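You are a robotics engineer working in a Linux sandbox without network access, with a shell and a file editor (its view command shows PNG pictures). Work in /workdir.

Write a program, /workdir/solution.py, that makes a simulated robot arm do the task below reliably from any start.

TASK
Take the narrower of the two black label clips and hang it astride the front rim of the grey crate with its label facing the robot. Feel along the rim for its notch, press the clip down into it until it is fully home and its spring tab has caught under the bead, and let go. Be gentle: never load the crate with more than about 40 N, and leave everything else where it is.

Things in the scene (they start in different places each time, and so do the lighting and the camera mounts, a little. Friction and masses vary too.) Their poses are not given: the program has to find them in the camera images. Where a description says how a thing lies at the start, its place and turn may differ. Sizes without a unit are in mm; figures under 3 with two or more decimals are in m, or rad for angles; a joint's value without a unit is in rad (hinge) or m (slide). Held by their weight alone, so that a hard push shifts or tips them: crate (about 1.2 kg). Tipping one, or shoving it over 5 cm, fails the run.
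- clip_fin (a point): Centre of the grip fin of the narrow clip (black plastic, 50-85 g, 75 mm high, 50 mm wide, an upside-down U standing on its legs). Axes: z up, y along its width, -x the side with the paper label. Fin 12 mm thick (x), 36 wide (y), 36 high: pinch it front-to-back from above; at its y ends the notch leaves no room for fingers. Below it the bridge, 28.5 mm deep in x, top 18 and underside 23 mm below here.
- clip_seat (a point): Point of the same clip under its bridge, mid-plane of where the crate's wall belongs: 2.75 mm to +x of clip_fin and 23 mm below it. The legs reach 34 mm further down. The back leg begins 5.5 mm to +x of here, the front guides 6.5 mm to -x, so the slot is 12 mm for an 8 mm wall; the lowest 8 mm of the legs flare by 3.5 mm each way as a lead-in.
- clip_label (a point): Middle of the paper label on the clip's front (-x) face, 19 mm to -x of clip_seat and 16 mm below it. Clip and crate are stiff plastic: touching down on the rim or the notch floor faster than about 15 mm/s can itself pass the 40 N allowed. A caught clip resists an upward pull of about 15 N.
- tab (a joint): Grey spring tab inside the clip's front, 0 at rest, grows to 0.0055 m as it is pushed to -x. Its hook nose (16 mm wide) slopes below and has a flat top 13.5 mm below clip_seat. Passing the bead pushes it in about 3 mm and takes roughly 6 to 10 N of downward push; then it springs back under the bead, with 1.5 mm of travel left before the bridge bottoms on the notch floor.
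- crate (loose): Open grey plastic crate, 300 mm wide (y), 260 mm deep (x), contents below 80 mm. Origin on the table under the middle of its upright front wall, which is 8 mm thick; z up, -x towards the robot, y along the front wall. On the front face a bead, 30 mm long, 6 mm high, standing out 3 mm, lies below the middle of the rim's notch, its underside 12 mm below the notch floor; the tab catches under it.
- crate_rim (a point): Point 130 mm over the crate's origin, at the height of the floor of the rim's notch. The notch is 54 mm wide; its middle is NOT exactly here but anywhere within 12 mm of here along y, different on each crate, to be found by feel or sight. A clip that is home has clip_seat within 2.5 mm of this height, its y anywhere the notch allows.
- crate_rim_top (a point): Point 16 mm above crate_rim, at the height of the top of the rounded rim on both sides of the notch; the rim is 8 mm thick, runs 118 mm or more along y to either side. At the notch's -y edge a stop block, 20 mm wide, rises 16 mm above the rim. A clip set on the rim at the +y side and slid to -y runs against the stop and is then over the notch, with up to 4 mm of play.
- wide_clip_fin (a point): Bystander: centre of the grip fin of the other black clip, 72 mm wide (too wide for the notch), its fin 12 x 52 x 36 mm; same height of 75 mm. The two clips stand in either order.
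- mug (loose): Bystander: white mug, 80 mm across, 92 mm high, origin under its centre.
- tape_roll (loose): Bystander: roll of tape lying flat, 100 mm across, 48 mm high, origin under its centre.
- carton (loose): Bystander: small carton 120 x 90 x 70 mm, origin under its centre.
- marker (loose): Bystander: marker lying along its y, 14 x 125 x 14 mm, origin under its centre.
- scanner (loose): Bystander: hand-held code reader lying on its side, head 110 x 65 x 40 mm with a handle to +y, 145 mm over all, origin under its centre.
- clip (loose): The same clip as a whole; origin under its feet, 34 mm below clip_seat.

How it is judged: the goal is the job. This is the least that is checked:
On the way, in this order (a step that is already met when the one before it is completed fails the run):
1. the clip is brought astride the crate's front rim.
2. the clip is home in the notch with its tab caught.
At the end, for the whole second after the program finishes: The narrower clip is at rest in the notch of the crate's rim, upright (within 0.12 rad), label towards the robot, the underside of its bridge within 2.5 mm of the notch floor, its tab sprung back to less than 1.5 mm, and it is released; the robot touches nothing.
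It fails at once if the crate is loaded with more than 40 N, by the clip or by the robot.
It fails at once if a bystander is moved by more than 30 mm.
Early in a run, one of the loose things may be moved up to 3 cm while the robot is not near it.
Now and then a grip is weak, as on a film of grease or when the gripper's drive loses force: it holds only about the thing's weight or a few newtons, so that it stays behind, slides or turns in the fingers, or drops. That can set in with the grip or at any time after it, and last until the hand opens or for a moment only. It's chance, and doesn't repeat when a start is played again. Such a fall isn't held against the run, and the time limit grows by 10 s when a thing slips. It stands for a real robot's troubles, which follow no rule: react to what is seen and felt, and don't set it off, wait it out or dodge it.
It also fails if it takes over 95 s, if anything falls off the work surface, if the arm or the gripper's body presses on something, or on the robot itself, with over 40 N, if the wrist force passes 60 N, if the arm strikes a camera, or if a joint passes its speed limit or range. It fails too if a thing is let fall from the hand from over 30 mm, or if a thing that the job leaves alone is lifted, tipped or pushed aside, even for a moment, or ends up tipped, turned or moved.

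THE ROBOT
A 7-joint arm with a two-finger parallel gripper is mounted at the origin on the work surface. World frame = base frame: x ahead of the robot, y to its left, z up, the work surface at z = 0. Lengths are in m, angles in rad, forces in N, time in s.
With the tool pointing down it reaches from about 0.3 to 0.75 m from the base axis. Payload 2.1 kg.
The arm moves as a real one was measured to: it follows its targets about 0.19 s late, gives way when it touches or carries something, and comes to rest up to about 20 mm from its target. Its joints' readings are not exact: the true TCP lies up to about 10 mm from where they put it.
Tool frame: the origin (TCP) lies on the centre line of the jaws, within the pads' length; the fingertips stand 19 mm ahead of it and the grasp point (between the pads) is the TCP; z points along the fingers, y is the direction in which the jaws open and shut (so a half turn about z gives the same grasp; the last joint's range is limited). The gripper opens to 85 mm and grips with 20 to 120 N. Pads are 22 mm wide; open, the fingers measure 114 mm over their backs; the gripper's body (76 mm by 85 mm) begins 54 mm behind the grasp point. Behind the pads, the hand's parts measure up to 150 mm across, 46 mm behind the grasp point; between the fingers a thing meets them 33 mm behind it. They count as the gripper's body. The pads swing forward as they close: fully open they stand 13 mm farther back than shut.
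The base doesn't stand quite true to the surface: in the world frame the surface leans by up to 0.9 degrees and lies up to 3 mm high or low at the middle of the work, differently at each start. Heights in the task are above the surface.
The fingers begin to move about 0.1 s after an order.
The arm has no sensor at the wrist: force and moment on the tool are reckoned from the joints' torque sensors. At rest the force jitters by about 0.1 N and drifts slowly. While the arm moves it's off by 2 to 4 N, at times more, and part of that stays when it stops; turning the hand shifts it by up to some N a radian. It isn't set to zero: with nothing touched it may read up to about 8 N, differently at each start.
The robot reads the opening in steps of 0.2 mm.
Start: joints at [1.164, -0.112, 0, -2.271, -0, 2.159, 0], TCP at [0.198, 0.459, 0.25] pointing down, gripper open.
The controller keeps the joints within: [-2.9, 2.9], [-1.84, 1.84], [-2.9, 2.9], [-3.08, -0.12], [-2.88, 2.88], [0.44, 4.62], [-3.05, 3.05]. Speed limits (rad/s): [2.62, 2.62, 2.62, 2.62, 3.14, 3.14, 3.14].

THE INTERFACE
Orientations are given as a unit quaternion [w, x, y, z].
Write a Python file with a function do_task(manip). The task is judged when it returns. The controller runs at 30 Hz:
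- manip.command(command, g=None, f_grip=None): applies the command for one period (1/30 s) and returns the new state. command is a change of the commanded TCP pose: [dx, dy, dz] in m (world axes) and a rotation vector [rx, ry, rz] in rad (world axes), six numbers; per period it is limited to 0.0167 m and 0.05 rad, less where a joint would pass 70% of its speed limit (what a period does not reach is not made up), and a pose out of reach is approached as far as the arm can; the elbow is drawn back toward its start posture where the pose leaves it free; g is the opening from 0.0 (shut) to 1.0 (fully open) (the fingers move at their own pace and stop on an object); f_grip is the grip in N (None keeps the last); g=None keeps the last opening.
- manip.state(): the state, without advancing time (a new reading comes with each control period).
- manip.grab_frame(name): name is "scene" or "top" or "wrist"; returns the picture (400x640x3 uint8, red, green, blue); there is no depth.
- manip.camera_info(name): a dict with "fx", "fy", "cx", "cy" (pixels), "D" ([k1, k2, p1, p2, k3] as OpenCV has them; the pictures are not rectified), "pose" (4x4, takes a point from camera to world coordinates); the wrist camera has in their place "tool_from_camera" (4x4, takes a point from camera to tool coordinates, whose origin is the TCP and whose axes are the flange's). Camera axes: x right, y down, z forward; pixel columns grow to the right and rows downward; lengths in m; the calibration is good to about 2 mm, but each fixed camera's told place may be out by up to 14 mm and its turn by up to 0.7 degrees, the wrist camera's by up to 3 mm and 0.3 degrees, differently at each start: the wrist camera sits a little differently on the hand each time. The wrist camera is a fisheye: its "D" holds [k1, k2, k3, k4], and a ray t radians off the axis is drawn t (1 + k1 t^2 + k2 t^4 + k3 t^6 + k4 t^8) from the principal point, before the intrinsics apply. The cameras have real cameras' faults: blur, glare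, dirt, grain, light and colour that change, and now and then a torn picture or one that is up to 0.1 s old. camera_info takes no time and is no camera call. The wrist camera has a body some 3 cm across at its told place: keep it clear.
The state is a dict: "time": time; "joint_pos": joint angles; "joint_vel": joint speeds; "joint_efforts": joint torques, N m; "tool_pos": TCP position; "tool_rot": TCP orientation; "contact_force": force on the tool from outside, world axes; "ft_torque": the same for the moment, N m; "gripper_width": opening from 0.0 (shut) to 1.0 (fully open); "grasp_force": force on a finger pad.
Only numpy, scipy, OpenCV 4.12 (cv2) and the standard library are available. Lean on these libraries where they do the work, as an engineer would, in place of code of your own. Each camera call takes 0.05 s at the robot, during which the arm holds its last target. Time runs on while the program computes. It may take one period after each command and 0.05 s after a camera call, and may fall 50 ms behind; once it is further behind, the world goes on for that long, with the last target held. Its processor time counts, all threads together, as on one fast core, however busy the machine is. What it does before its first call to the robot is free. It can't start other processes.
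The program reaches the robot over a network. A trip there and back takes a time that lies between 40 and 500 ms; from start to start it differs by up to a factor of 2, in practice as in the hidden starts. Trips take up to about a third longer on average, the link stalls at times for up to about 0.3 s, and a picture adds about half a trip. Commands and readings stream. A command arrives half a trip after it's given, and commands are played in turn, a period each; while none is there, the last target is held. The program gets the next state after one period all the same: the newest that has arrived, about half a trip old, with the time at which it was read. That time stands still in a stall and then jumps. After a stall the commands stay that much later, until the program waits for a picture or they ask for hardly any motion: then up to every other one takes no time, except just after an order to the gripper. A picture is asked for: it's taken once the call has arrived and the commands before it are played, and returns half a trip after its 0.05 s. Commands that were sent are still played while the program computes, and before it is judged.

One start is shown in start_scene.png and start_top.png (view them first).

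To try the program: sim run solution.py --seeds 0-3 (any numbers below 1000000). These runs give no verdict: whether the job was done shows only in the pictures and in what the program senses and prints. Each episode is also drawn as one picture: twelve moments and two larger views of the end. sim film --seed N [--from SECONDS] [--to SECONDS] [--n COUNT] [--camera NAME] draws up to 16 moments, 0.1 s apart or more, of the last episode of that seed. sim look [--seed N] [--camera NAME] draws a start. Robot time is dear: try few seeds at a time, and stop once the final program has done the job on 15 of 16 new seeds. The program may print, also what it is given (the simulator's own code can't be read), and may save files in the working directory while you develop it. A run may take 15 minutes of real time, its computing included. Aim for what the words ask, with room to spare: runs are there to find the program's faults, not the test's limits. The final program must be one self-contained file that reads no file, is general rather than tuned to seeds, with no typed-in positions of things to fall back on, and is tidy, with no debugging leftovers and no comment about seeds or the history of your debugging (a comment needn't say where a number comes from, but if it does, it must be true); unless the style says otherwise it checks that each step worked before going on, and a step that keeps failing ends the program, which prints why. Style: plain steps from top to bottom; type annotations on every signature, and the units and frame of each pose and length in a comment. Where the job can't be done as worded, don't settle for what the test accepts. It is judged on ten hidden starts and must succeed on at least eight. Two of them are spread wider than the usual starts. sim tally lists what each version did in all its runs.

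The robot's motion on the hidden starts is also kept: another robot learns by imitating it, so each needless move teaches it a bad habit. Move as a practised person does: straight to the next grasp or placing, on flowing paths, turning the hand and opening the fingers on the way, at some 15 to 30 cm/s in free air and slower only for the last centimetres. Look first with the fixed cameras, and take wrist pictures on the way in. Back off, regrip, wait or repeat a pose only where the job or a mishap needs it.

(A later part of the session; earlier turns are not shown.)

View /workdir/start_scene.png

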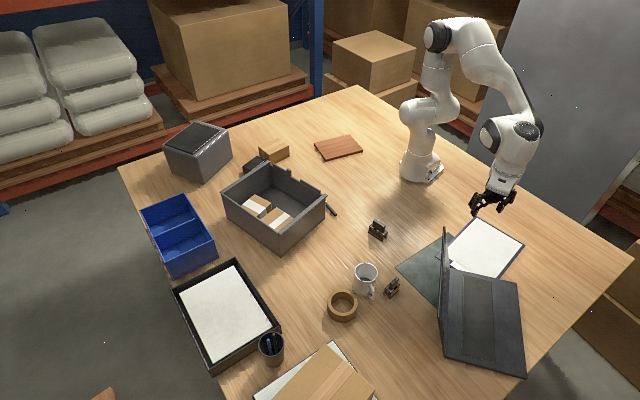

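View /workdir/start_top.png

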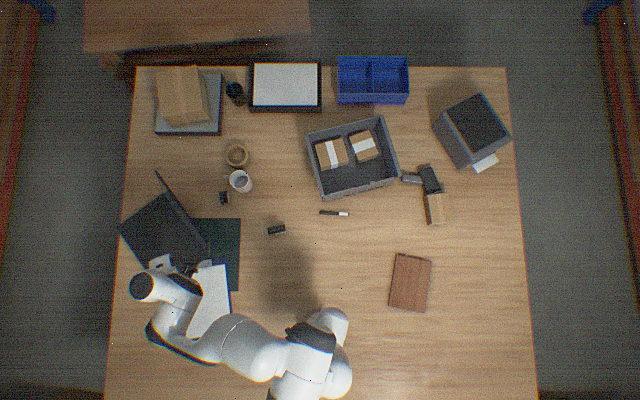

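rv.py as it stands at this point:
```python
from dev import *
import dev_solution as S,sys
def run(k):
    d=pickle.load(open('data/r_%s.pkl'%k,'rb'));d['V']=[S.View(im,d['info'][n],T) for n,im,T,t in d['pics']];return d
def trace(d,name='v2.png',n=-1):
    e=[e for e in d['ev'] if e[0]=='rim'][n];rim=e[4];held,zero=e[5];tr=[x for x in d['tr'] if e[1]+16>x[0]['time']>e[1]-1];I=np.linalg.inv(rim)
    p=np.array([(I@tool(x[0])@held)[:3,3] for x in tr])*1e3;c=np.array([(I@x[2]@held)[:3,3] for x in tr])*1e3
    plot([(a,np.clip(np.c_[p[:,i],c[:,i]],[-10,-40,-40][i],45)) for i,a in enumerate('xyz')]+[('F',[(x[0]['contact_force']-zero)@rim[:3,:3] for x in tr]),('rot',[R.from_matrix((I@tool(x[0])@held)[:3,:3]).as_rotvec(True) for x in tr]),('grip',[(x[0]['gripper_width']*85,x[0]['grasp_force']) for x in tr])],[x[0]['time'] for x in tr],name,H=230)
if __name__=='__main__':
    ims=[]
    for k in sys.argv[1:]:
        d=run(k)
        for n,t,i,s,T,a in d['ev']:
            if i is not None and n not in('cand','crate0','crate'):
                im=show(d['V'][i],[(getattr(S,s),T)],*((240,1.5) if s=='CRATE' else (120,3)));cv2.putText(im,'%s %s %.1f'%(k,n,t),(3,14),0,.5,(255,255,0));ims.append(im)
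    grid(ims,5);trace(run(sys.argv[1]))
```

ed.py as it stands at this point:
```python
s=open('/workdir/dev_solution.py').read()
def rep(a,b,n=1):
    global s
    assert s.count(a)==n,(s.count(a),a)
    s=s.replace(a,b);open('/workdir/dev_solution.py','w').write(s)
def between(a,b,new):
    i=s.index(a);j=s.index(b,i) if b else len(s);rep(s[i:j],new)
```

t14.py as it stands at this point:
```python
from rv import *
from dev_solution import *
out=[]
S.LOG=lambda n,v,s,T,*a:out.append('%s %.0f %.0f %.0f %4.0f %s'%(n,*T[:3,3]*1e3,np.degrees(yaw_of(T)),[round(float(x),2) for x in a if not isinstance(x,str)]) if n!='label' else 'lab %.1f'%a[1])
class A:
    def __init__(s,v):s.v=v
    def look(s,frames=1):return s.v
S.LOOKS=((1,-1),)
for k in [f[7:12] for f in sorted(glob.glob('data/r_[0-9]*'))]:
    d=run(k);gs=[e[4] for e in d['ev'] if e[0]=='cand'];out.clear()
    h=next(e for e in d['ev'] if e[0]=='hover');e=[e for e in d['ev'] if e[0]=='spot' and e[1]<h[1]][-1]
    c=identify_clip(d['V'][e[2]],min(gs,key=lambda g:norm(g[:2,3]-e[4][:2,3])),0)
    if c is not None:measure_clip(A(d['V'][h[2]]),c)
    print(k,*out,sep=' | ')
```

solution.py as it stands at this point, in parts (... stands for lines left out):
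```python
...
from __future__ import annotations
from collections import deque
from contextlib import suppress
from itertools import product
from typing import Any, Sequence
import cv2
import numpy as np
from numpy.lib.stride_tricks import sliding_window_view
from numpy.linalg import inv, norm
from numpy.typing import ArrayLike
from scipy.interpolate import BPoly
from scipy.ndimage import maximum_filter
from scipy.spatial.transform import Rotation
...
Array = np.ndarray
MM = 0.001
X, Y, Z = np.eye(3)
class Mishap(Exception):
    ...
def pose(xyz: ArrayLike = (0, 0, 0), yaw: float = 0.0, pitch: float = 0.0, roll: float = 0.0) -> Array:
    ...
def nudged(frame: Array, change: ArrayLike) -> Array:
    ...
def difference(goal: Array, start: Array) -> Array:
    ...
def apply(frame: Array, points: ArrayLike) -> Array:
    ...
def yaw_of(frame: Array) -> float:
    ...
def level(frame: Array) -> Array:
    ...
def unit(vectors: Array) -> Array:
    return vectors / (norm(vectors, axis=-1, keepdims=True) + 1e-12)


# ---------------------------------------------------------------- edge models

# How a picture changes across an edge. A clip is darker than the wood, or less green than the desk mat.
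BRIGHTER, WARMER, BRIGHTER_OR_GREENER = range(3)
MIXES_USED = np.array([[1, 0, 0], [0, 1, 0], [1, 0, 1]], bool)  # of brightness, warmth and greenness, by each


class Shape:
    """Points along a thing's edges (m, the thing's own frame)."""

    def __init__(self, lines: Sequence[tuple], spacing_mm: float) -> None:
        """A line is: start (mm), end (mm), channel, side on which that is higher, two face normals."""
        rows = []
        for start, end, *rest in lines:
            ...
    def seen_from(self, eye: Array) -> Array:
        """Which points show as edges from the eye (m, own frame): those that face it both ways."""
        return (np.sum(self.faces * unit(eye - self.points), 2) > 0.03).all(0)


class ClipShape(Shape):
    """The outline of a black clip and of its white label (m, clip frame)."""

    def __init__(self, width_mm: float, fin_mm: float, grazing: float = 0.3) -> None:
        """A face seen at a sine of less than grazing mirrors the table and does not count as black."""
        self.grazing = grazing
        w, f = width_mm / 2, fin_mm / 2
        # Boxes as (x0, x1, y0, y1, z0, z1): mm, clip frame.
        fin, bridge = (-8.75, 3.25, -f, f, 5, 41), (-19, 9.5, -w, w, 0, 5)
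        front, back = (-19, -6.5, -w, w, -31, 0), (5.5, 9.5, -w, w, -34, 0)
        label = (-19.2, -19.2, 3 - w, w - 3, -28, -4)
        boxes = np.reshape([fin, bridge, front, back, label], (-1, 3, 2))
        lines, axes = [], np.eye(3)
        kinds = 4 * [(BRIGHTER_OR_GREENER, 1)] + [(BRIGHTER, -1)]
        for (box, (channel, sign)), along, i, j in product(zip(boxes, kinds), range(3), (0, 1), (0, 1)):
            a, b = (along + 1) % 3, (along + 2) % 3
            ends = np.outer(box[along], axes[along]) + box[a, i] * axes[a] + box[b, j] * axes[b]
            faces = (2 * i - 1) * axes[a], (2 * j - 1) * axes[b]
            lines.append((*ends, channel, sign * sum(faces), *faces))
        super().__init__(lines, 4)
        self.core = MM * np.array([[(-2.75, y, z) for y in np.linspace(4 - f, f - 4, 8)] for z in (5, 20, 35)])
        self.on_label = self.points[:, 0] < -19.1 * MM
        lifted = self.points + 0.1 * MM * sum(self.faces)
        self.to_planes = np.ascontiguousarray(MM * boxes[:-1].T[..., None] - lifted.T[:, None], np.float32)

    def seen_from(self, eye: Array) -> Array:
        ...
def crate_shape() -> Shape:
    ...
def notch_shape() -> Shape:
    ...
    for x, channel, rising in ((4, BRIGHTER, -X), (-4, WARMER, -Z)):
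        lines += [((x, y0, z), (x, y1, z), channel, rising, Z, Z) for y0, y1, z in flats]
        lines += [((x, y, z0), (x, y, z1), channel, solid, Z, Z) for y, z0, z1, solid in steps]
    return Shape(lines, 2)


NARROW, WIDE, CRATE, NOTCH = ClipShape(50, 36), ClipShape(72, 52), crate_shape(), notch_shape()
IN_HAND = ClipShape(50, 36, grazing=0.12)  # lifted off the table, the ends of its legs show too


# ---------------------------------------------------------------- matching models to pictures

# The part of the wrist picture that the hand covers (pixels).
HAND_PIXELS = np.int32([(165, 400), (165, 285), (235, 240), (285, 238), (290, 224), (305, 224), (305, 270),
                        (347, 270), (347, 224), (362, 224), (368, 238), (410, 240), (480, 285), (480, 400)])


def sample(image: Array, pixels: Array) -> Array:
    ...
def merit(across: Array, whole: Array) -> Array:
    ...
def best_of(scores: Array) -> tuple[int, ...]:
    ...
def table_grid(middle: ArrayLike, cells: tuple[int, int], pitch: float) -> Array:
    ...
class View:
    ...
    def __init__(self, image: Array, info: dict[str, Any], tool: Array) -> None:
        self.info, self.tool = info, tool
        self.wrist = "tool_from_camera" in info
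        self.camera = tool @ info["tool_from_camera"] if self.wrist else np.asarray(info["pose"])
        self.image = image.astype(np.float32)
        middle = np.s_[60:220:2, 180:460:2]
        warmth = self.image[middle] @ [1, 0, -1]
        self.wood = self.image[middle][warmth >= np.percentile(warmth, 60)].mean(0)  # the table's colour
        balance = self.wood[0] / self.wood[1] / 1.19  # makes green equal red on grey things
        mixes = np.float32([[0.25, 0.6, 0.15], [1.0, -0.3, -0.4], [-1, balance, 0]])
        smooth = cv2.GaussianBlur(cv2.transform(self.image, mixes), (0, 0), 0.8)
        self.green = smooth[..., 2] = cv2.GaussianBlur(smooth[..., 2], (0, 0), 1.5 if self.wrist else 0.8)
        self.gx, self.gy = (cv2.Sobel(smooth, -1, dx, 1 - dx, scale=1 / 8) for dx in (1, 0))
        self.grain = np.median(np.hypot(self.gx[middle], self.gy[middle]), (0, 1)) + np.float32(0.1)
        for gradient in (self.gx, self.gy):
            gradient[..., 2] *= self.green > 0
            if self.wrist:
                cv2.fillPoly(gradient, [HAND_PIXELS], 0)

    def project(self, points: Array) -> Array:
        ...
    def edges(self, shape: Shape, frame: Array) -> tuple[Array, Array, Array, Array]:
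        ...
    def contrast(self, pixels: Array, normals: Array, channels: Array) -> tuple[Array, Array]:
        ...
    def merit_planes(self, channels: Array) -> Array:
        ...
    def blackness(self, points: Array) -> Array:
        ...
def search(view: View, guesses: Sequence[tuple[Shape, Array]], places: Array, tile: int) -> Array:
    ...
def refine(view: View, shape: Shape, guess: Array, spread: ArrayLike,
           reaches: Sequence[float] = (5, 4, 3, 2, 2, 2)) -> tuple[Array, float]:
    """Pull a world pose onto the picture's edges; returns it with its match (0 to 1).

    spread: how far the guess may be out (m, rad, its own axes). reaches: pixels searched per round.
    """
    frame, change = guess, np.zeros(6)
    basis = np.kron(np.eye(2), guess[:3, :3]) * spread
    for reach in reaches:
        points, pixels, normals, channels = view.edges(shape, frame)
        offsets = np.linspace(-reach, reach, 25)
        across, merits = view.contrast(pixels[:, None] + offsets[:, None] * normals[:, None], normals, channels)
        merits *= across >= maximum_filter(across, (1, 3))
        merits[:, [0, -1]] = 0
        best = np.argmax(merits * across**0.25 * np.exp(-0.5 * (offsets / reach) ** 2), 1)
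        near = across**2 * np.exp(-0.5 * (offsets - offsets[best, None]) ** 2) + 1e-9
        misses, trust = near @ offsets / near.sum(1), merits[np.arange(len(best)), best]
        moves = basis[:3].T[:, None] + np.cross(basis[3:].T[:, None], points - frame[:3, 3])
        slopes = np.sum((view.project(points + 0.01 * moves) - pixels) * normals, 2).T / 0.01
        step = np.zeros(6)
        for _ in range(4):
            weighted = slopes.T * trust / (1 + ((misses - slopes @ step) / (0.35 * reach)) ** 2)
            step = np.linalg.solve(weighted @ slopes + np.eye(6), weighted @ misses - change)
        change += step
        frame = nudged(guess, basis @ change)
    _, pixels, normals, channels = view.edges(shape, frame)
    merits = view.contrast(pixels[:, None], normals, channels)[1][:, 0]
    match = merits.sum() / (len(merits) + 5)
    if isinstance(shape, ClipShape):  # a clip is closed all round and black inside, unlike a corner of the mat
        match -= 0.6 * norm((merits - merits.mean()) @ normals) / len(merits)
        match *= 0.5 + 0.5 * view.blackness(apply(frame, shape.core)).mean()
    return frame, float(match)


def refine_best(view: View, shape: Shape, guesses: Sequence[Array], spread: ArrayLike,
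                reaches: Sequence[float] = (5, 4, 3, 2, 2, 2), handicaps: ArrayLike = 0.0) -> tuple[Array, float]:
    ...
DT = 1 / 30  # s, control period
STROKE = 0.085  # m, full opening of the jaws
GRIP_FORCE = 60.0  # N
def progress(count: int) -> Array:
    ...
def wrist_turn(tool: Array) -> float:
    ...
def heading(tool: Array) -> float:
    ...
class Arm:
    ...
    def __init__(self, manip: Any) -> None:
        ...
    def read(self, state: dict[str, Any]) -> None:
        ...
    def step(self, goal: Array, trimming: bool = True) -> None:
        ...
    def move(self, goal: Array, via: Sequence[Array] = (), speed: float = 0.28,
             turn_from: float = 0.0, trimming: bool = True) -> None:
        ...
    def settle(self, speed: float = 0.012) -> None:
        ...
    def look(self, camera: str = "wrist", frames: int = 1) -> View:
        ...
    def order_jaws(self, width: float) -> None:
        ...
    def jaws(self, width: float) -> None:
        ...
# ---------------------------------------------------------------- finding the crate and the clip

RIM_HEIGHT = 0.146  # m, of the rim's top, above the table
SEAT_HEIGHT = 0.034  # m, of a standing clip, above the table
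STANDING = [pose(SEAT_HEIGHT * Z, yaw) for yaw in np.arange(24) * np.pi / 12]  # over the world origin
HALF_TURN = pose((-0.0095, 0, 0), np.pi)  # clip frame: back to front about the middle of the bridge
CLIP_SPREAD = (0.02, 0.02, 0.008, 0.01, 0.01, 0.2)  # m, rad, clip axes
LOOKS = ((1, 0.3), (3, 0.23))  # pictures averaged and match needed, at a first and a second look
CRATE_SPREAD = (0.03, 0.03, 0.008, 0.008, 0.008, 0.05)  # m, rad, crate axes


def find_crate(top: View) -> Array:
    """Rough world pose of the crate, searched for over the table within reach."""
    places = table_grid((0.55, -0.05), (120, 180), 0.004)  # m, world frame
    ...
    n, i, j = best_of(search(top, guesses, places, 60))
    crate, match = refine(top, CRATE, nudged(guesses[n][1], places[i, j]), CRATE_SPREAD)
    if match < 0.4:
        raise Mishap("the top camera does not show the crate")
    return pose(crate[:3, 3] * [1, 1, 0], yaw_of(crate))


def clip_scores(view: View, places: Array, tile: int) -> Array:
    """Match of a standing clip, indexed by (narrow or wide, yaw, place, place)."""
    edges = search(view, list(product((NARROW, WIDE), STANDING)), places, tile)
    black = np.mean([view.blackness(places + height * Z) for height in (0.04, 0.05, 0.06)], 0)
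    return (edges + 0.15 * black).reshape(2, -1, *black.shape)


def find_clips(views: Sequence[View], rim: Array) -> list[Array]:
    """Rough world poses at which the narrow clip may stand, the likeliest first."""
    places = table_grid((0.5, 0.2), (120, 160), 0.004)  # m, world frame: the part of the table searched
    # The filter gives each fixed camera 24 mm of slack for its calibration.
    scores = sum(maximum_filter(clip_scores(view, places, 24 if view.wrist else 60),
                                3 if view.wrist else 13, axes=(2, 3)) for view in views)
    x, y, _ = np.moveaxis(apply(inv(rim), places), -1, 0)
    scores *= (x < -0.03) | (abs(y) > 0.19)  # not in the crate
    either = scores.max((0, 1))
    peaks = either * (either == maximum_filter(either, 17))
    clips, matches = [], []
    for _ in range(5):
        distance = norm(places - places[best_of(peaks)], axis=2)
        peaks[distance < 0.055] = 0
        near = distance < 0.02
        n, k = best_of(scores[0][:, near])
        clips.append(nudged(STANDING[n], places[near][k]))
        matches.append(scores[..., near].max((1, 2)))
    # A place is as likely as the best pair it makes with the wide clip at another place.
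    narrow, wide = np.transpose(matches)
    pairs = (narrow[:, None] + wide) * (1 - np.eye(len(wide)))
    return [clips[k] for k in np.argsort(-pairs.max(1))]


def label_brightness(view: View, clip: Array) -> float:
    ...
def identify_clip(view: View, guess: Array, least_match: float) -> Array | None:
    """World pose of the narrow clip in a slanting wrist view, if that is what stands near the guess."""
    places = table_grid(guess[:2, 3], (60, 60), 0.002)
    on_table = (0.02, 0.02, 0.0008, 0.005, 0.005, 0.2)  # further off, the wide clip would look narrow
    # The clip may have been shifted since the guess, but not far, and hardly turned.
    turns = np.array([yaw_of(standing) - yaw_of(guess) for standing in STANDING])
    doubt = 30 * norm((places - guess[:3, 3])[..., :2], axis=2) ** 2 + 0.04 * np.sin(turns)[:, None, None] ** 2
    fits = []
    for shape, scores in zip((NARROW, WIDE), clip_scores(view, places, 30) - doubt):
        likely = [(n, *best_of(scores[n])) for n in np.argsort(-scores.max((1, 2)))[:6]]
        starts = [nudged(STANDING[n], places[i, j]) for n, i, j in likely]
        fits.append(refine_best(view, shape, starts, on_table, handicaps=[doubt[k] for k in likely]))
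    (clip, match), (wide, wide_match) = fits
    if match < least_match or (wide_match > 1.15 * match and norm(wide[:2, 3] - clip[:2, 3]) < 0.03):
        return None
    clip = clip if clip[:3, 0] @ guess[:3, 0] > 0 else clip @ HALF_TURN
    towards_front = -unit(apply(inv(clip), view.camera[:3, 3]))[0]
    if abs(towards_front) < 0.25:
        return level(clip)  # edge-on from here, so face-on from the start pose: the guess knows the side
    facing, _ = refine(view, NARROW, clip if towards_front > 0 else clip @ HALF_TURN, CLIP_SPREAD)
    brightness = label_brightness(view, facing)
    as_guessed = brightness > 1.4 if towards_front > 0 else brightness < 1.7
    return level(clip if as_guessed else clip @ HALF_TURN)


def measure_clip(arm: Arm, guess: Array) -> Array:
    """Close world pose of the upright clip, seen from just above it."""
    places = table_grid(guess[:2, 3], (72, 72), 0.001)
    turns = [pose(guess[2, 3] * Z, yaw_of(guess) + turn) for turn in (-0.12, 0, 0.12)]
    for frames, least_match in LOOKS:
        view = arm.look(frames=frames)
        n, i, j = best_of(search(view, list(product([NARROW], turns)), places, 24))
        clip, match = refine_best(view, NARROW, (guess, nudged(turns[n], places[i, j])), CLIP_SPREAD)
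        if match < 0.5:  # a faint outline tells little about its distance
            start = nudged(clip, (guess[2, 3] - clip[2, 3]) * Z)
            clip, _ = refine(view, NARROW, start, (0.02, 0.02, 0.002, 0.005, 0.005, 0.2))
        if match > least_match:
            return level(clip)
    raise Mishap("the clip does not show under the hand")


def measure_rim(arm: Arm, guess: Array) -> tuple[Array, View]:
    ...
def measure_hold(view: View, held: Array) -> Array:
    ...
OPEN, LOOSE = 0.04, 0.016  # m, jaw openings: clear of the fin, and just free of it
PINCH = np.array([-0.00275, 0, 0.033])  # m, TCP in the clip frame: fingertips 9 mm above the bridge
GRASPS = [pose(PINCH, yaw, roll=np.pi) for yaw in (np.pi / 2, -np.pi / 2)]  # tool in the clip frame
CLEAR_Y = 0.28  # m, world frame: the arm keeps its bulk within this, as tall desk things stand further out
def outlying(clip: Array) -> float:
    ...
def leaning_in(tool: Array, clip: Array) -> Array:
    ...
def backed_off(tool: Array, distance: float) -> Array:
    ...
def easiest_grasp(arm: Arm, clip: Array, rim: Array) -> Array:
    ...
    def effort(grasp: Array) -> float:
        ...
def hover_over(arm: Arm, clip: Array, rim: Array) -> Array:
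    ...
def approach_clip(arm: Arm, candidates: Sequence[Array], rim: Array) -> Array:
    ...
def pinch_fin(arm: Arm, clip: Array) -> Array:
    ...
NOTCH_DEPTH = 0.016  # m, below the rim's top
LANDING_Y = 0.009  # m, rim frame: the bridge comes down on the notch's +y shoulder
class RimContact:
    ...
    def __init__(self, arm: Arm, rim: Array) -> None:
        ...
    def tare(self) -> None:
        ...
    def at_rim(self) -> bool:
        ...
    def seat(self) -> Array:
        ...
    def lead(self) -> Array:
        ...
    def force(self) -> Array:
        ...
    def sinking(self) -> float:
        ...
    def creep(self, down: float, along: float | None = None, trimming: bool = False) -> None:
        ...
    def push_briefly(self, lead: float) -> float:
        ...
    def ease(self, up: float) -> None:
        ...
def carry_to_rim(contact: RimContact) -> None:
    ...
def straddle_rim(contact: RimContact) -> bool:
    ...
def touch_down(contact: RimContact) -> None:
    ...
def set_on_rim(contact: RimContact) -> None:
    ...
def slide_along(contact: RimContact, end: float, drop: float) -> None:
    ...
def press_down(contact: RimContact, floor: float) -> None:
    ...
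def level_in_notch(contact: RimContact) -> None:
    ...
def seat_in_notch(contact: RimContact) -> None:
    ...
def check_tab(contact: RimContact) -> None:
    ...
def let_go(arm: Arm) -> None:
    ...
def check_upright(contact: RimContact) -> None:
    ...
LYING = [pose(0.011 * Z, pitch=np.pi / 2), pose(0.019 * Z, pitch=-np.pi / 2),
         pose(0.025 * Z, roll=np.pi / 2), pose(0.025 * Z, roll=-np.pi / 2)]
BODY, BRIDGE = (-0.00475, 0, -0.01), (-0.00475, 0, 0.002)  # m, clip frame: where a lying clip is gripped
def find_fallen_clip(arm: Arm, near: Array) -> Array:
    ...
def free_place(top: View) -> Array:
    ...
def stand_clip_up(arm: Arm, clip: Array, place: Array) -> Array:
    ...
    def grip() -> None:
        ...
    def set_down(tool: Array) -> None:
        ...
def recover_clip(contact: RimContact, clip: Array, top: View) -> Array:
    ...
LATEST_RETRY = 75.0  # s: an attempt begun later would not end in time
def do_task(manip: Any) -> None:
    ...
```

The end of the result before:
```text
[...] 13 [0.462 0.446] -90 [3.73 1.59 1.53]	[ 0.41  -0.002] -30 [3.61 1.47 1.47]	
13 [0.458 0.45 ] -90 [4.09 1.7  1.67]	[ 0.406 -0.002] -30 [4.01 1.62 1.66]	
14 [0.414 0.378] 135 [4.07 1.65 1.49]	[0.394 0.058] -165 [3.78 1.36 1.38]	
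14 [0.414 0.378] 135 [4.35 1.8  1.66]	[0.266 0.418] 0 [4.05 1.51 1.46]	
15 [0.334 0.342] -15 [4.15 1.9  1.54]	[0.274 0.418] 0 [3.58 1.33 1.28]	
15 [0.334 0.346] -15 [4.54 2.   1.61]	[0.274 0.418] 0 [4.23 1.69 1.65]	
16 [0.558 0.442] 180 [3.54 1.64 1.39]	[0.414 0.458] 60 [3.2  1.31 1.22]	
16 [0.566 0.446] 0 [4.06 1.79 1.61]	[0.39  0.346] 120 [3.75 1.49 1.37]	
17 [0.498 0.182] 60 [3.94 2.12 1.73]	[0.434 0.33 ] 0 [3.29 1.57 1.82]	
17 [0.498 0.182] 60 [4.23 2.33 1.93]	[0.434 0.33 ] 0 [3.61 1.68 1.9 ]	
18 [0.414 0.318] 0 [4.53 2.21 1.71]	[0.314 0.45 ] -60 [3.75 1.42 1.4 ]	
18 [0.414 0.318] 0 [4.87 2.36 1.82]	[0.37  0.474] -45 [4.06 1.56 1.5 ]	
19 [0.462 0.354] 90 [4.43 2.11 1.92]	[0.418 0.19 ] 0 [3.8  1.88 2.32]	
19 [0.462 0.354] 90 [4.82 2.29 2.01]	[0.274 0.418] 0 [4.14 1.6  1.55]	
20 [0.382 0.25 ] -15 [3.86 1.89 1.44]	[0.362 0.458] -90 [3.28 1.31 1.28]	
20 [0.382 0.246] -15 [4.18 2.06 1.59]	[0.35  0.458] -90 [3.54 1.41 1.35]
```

```bash
cd /workdir; export OPENBLAS_NUM_THREADS=1; cp before_glare.py dev_solution.py; python3 - <<'E'
from rv import *
d=run('bad209');ims=[]
for m in('spot','hover'):
    n,t,i,s,T,x=next(e for e in d['ev'] if e[0]==m);v=d['V'][i];u,w=v.project(T[:3,3]).astype(int)+8;print(v.wood,u,w)
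    c=cv2.GaussianBlur(v.image,(0,0),.8)[w-55:w+55,u-55:u+55]
    for g in (c@[1,0,-1],(c@[1,0,-1])/(c@[1,0,1]+20),c@[1,-.3,-.4]):
        g=cv2.normalize(g,None,0,255,cv2.NORM_MINMAX).astype('u1');ims.append(cv2.resize(np.dstack([g]*3),(440,440),interpolation=cv2.INTER_CUBIC))
    ims.append(show(v,[(S.NARROW,S.pose((.518,.354,.034),np.radians(146)))],110,4))
grid(ims,4)
E
```

View /workdir/v.png

```text
[208.6343  177.58963 130.58795] 398 203
[211.1467  182.83786 135.12619] 329 221
```

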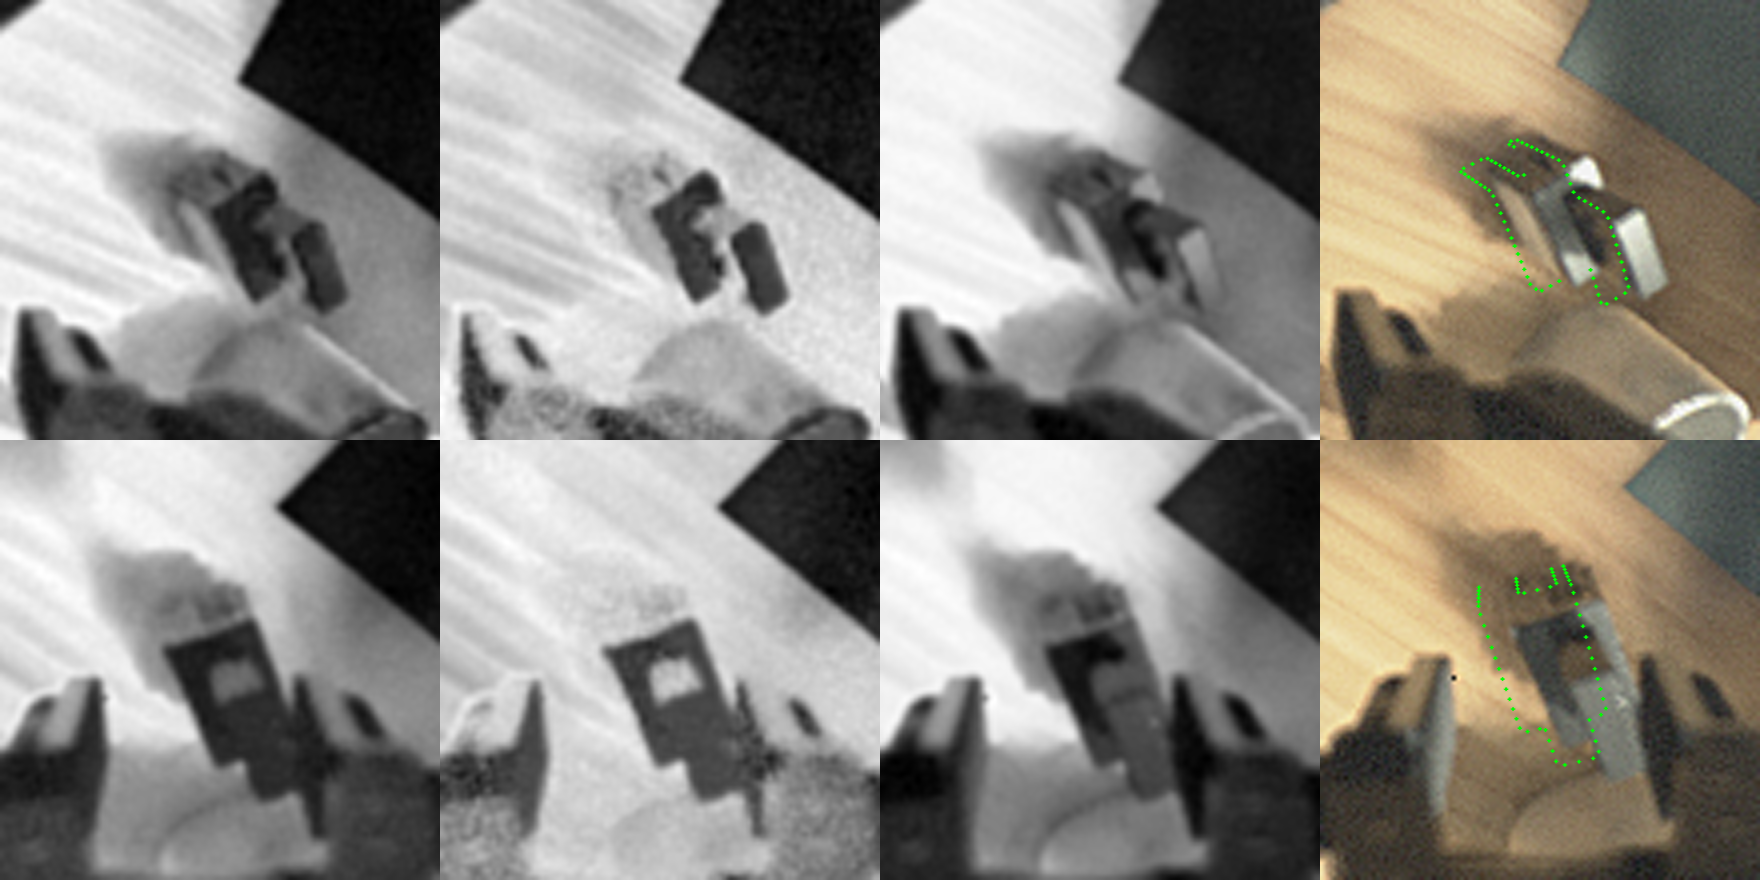

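```bash
cd /workdir; export OPENBLAS_NUM_THREADS=1; cp before_glare.py dev_solution.py; python3 - <<'E'
from ed import *
between("BRIGHTER, WARMER, BRIGHTER_OR","class Shape",'''BRIGHTER, WARMER, BRIGHTER_OR_GREENER, MORE_SATURATED = range(4)
# Which of brightness, warmth, greenness and saturation each of those goes by.
MIXES_USED = np.array([[1, 0, 0, 0], [0, 1, 0, 0], [1, 0, 1, 0], [0, 0, 0, 1]], bool)


''')
rep("grazing: float = 0.3) -> None:","grazing: float = 0.3,\n                 outline: int = BRIGHTER_OR_GREENER) -> None:")
rep("        self.grazing = grazing\n","        self.grazing, self.outline = grazing, outline\n")
rep("4 * [(BRIGHTER_OR_GREENER, 1)]","4 * [(outline, 1)]")
rep("""legs show too
""","""legs show too
# Where the lamp glares on a clip it is not dark, but its top faces are still greyer than the wood.
NARROW_TOPS, WIDE_TOPS = ClipShape(50, 36, 0.65, MORE_SATURATED), ClipShape(72, 52, 0.65, MORE_SATURATED)
""")
rep("""        smooth = cv2.GaussianBlur(cv2.transform(self.image, mixes), (0, 0), 0.8)
""","""        red, _, blue = cv2.split(self.image)
        saturation = 200 * (red - blue) / (red + blue + 20)
        smooth = cv2.GaussianBlur(np.dstack([cv2.transform(self.image, mixes), saturation]), (0, 0), 0.8)
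""")
rep("        match *= 0.5 + 0.5","        if shape.outline == BRIGHTER_OR_GREENER:\n            match *= 0.5 + 0.5")
between("def clip_scores","def find_clips",'''def clip_scores(view: View, shapes: Sequence[Shape], places: Array, tile: int) -> Array:
    """Match of a clip standing at a grid of places (m, world frame), indexed by (shape, yaw, place, place)."""
    edges = search(view, list(product(shapes, STANDING)), places, tile)
    black = np.mean([view.blackness(places + height * Z) for height in (0.04, 0.05, 0.06)], 0)
    return (edges + 0.15 * black).reshape(len(shapes), -1, *black.shape)


''')
rep("clip_scores(view, places, 24 if","clip_scores(view, (NARROW, WIDE), places, 24 if")
between("    fits = []\n    for shape, scores","    LOG(\"spot\"",'''
    def fit(shape: Shape, scores: Array) -> tuple[Array, float]:
        likely = [(n, *best_of(scores[n])) for n in np.argsort(-scores.max((1, 2)))[:6]]
        starts = [nudged(STANDING[n], places[i, j]) for n, i, j in likely]
        return refine_best(view, shape, starts, on_table, handicaps=[doubt[k] for k in likely])

    fits = {}  # by the narrow clip's model: its fit and the wide clip's
    for shapes in ((NARROW, WIDE), (NARROW_TOPS, WIDE_TOPS)):
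        fits[shapes[0]] = list(map(fit, shapes, clip_scores(view, shapes, places, 30) - doubt))
        if fits[NARROW][0][1] > CLEAR_MATCH:
            break
    model = max(fits, key=lambda model: fits[model][0][1])
    (clip, match), (wide, wide_match) = fits[model]
''')
rep("facing, _ = refine(view, NARROW,","facing, _ = refine(view, model,")
between("        n, i, j = best_of(search(view, list(product([NARROW], turns))","        LOG(\"hover\"",'''        fits = []
        for model in (NARROW, NARROW_TOPS):
            n, i, j = best_of(search(view, list(product([model], turns)), places, 24))
            clip, match = refine_best(view, model, (guess, nudged(turns[n], places[i, j])), CLIP_SPREAD)
            if match < CLEAR_MATCH:  # a faint outline tells little about its distance
                start = nudged(clip, (guess[2, 3] - clip[2, 3]) * Z)
                clip, _ = refine(view, model, start, (0.02, 0.02, 0.002, 0.005, 0.005, 0.2))
            fits.append((clip, match))
        clip, match = max(fits, key=lambda fit: fit[1])
''')
rep("LOOKS = ((1","CLEAR_MATCH = 0.5\nLOOKS = ((1")
E
time python3 t14.py > new14.txt; paste -d'\n' old14.txt new14.txt | uniq
```

```text
01404 | spot 452 229 34  113 [0.46, 0.25] | lab 2.2 | hover 456 230 33  114 [0.66]
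01404 | spot 451 231 34  115 [0.7, 0.37] | lab 2.3 | hover 457 230 31  114 [0.76]
02014 | spot 440 444 34   74 [0.52, 0.35] | lab 3.3 | hover 442 444 36   71 [0.54]
02034 | spot 558 268 34   67 [0.39, 0.31] | lab 2.2 | hover 561 263 41   66 [0.51]
02034 | spot 556 262 34 -113 [0.65, 0.37] | lab 2.2 | hover 560 263 39   67 [0.77]
03141 | spot 369 388 34 -138 [0.3, 0.26] | hover 369 393 34 -136 [0.27]
04449 | spot 511 162 34   89 [0.63, 0.43] | lab 1.1 | hover 506 161 33   87 [0.67]
04449 | spot 511 162 34   89 [0.63, 0.43] | lab 1.1 | hover 507 160 29   88 [0.77]
13114 | spot 451 298 34   69 [0.31, 0.28] | lab 1.5 | hover 454 295 38   70 [0.54]
13114 | spot 451 297 34   68 [0.45, 0.41] | lab 1.6 | hover 453 295 35   70 [0.79]
23663 | spot 485 261 34  -91 [0.77, 0.42] | lab 1.2 | hover 488 259 36  -90 [0.76]
23663 | spot 485 261 34  -91 [0.77, 0.42] | lab 1.2 | hover 490 260 32  -90 [0.81]
29325 | spot 426 248 34  -87 [0.62, 0.31] | lab 1.1 | hover 427 247 37  -87 [0.67]
29325 | spot 426 248 34  -87 [0.62, 0.31] | lab 1.1 | hover 429 247 32  -87 [0.76]
29936 | spot 549 443 34  179 [0.57, 0.48] | hover 552 441 31  179 [0.58]
29936 | spot 549 443 34  179 [0.57, 0.48] | hover 553 442 31  180 [0.81]
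30874 | spot 522 230 34   77 [0.45, 0.33] | lab 2.8 | hover 523 226 34   77 [0.78]
30874 | spot 520 223 34 -103 [0.64, 0.36] | lab 2.8 | hover 524 226 30   77 [0.79]
35082 | spot 460 250 34  102 [0.67, 0.4] | lab 1.9 | hover 465 252 29  101 [0.74]
35082 | spot 460 250 34  102 [0.67, 0.4] | lab 1.9 | hover 464 252 28  101 [0.76]
35129 | spot 492 163 34 -133 [0.64, 0.41] | lab 1.0 | hover 492 161 33 -135 [0.78]
37122 | spot 439 209 35  -57 [0.41, 0.32] | lab 2.4 | hover 432 211 37  -57 [0.79]
37122 | spot 435 214 34  119 [0.71, 0.38] | lab 2.4 | hover 433 212 30  -57 [0.81]
42632 | spot 393 352 34  117 [0.35, 0.28] | lab 2.3 | hover 395 351 37  121 [0.66]
52021 | spot 510 327 34  -49 [0.37, 0.28] | lab 1.1 | hover 510 339 33  -41 [0.35]
52021 | spot 510 368 34  150 [0.63, 0.43] | lab 2.2 | hover 514 367 36  150 [0.61]
52969 | spot 525 356 34  -84 [0.26, 0.18] | lab 1.1 | hover 527 351 35  -86 [0.69]
52969 | spot 525 358 34  -88 [0.64, 0.38] | lab 1.2 | hover 527 352 34  -88 [0.76]
55825 | spot 414 371 34  -48 [0.51, 0.31] | lab 0.8 | hover 413 366 35  -40 [0.37]
75577 | spot 460 436 34  -96 [0.63, 0.36] | lab 1.1 | hover 463 436 31  -97 [0.67]
79504 | spot 528 104 34   -8 [0.6, 0.41] | lab 3.0 | hover 526 99 35   -8 [0.79]
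79504 | spot 528 104 34   -8 [0.6, 0.41] | lab 3.0 | hover 526 100 32   -8 [0.83]
82404 | spot 327 348 34   -4 [0.51, 0.41] | hover 332 346 32   -4 [0.51]
92490 | spot 512 263 34 -122 [0.54, 0.34] | lab 1.0 | hover 513 261 37 -123 [0.57]
92490 | spot 512 263 34 -122 [0.54, 0.34] | lab 1.0 | hover 512 261 32 -123 [0.7]
92885 | spot 472 386 34  -21 [0.55, 0.39] | hover 456 388 34  -22 [0.63]
98428 | spot 400 420 34   27 [0.4, 0.37] | hover 404 411 41   30 [0.55]
99940 | spot 508 315 34 -139 [0.67, 0.39] | lab 1.0 | hover 506 311 37 -143 [0.76]
99940 | spot 508 315 34 -139 [0.67, 0.39] | lab 1.0 | hover 507 311 38 -143 [0.84]

real	0m10.802s
user	0m9.638s
sys	0m0.862s
```

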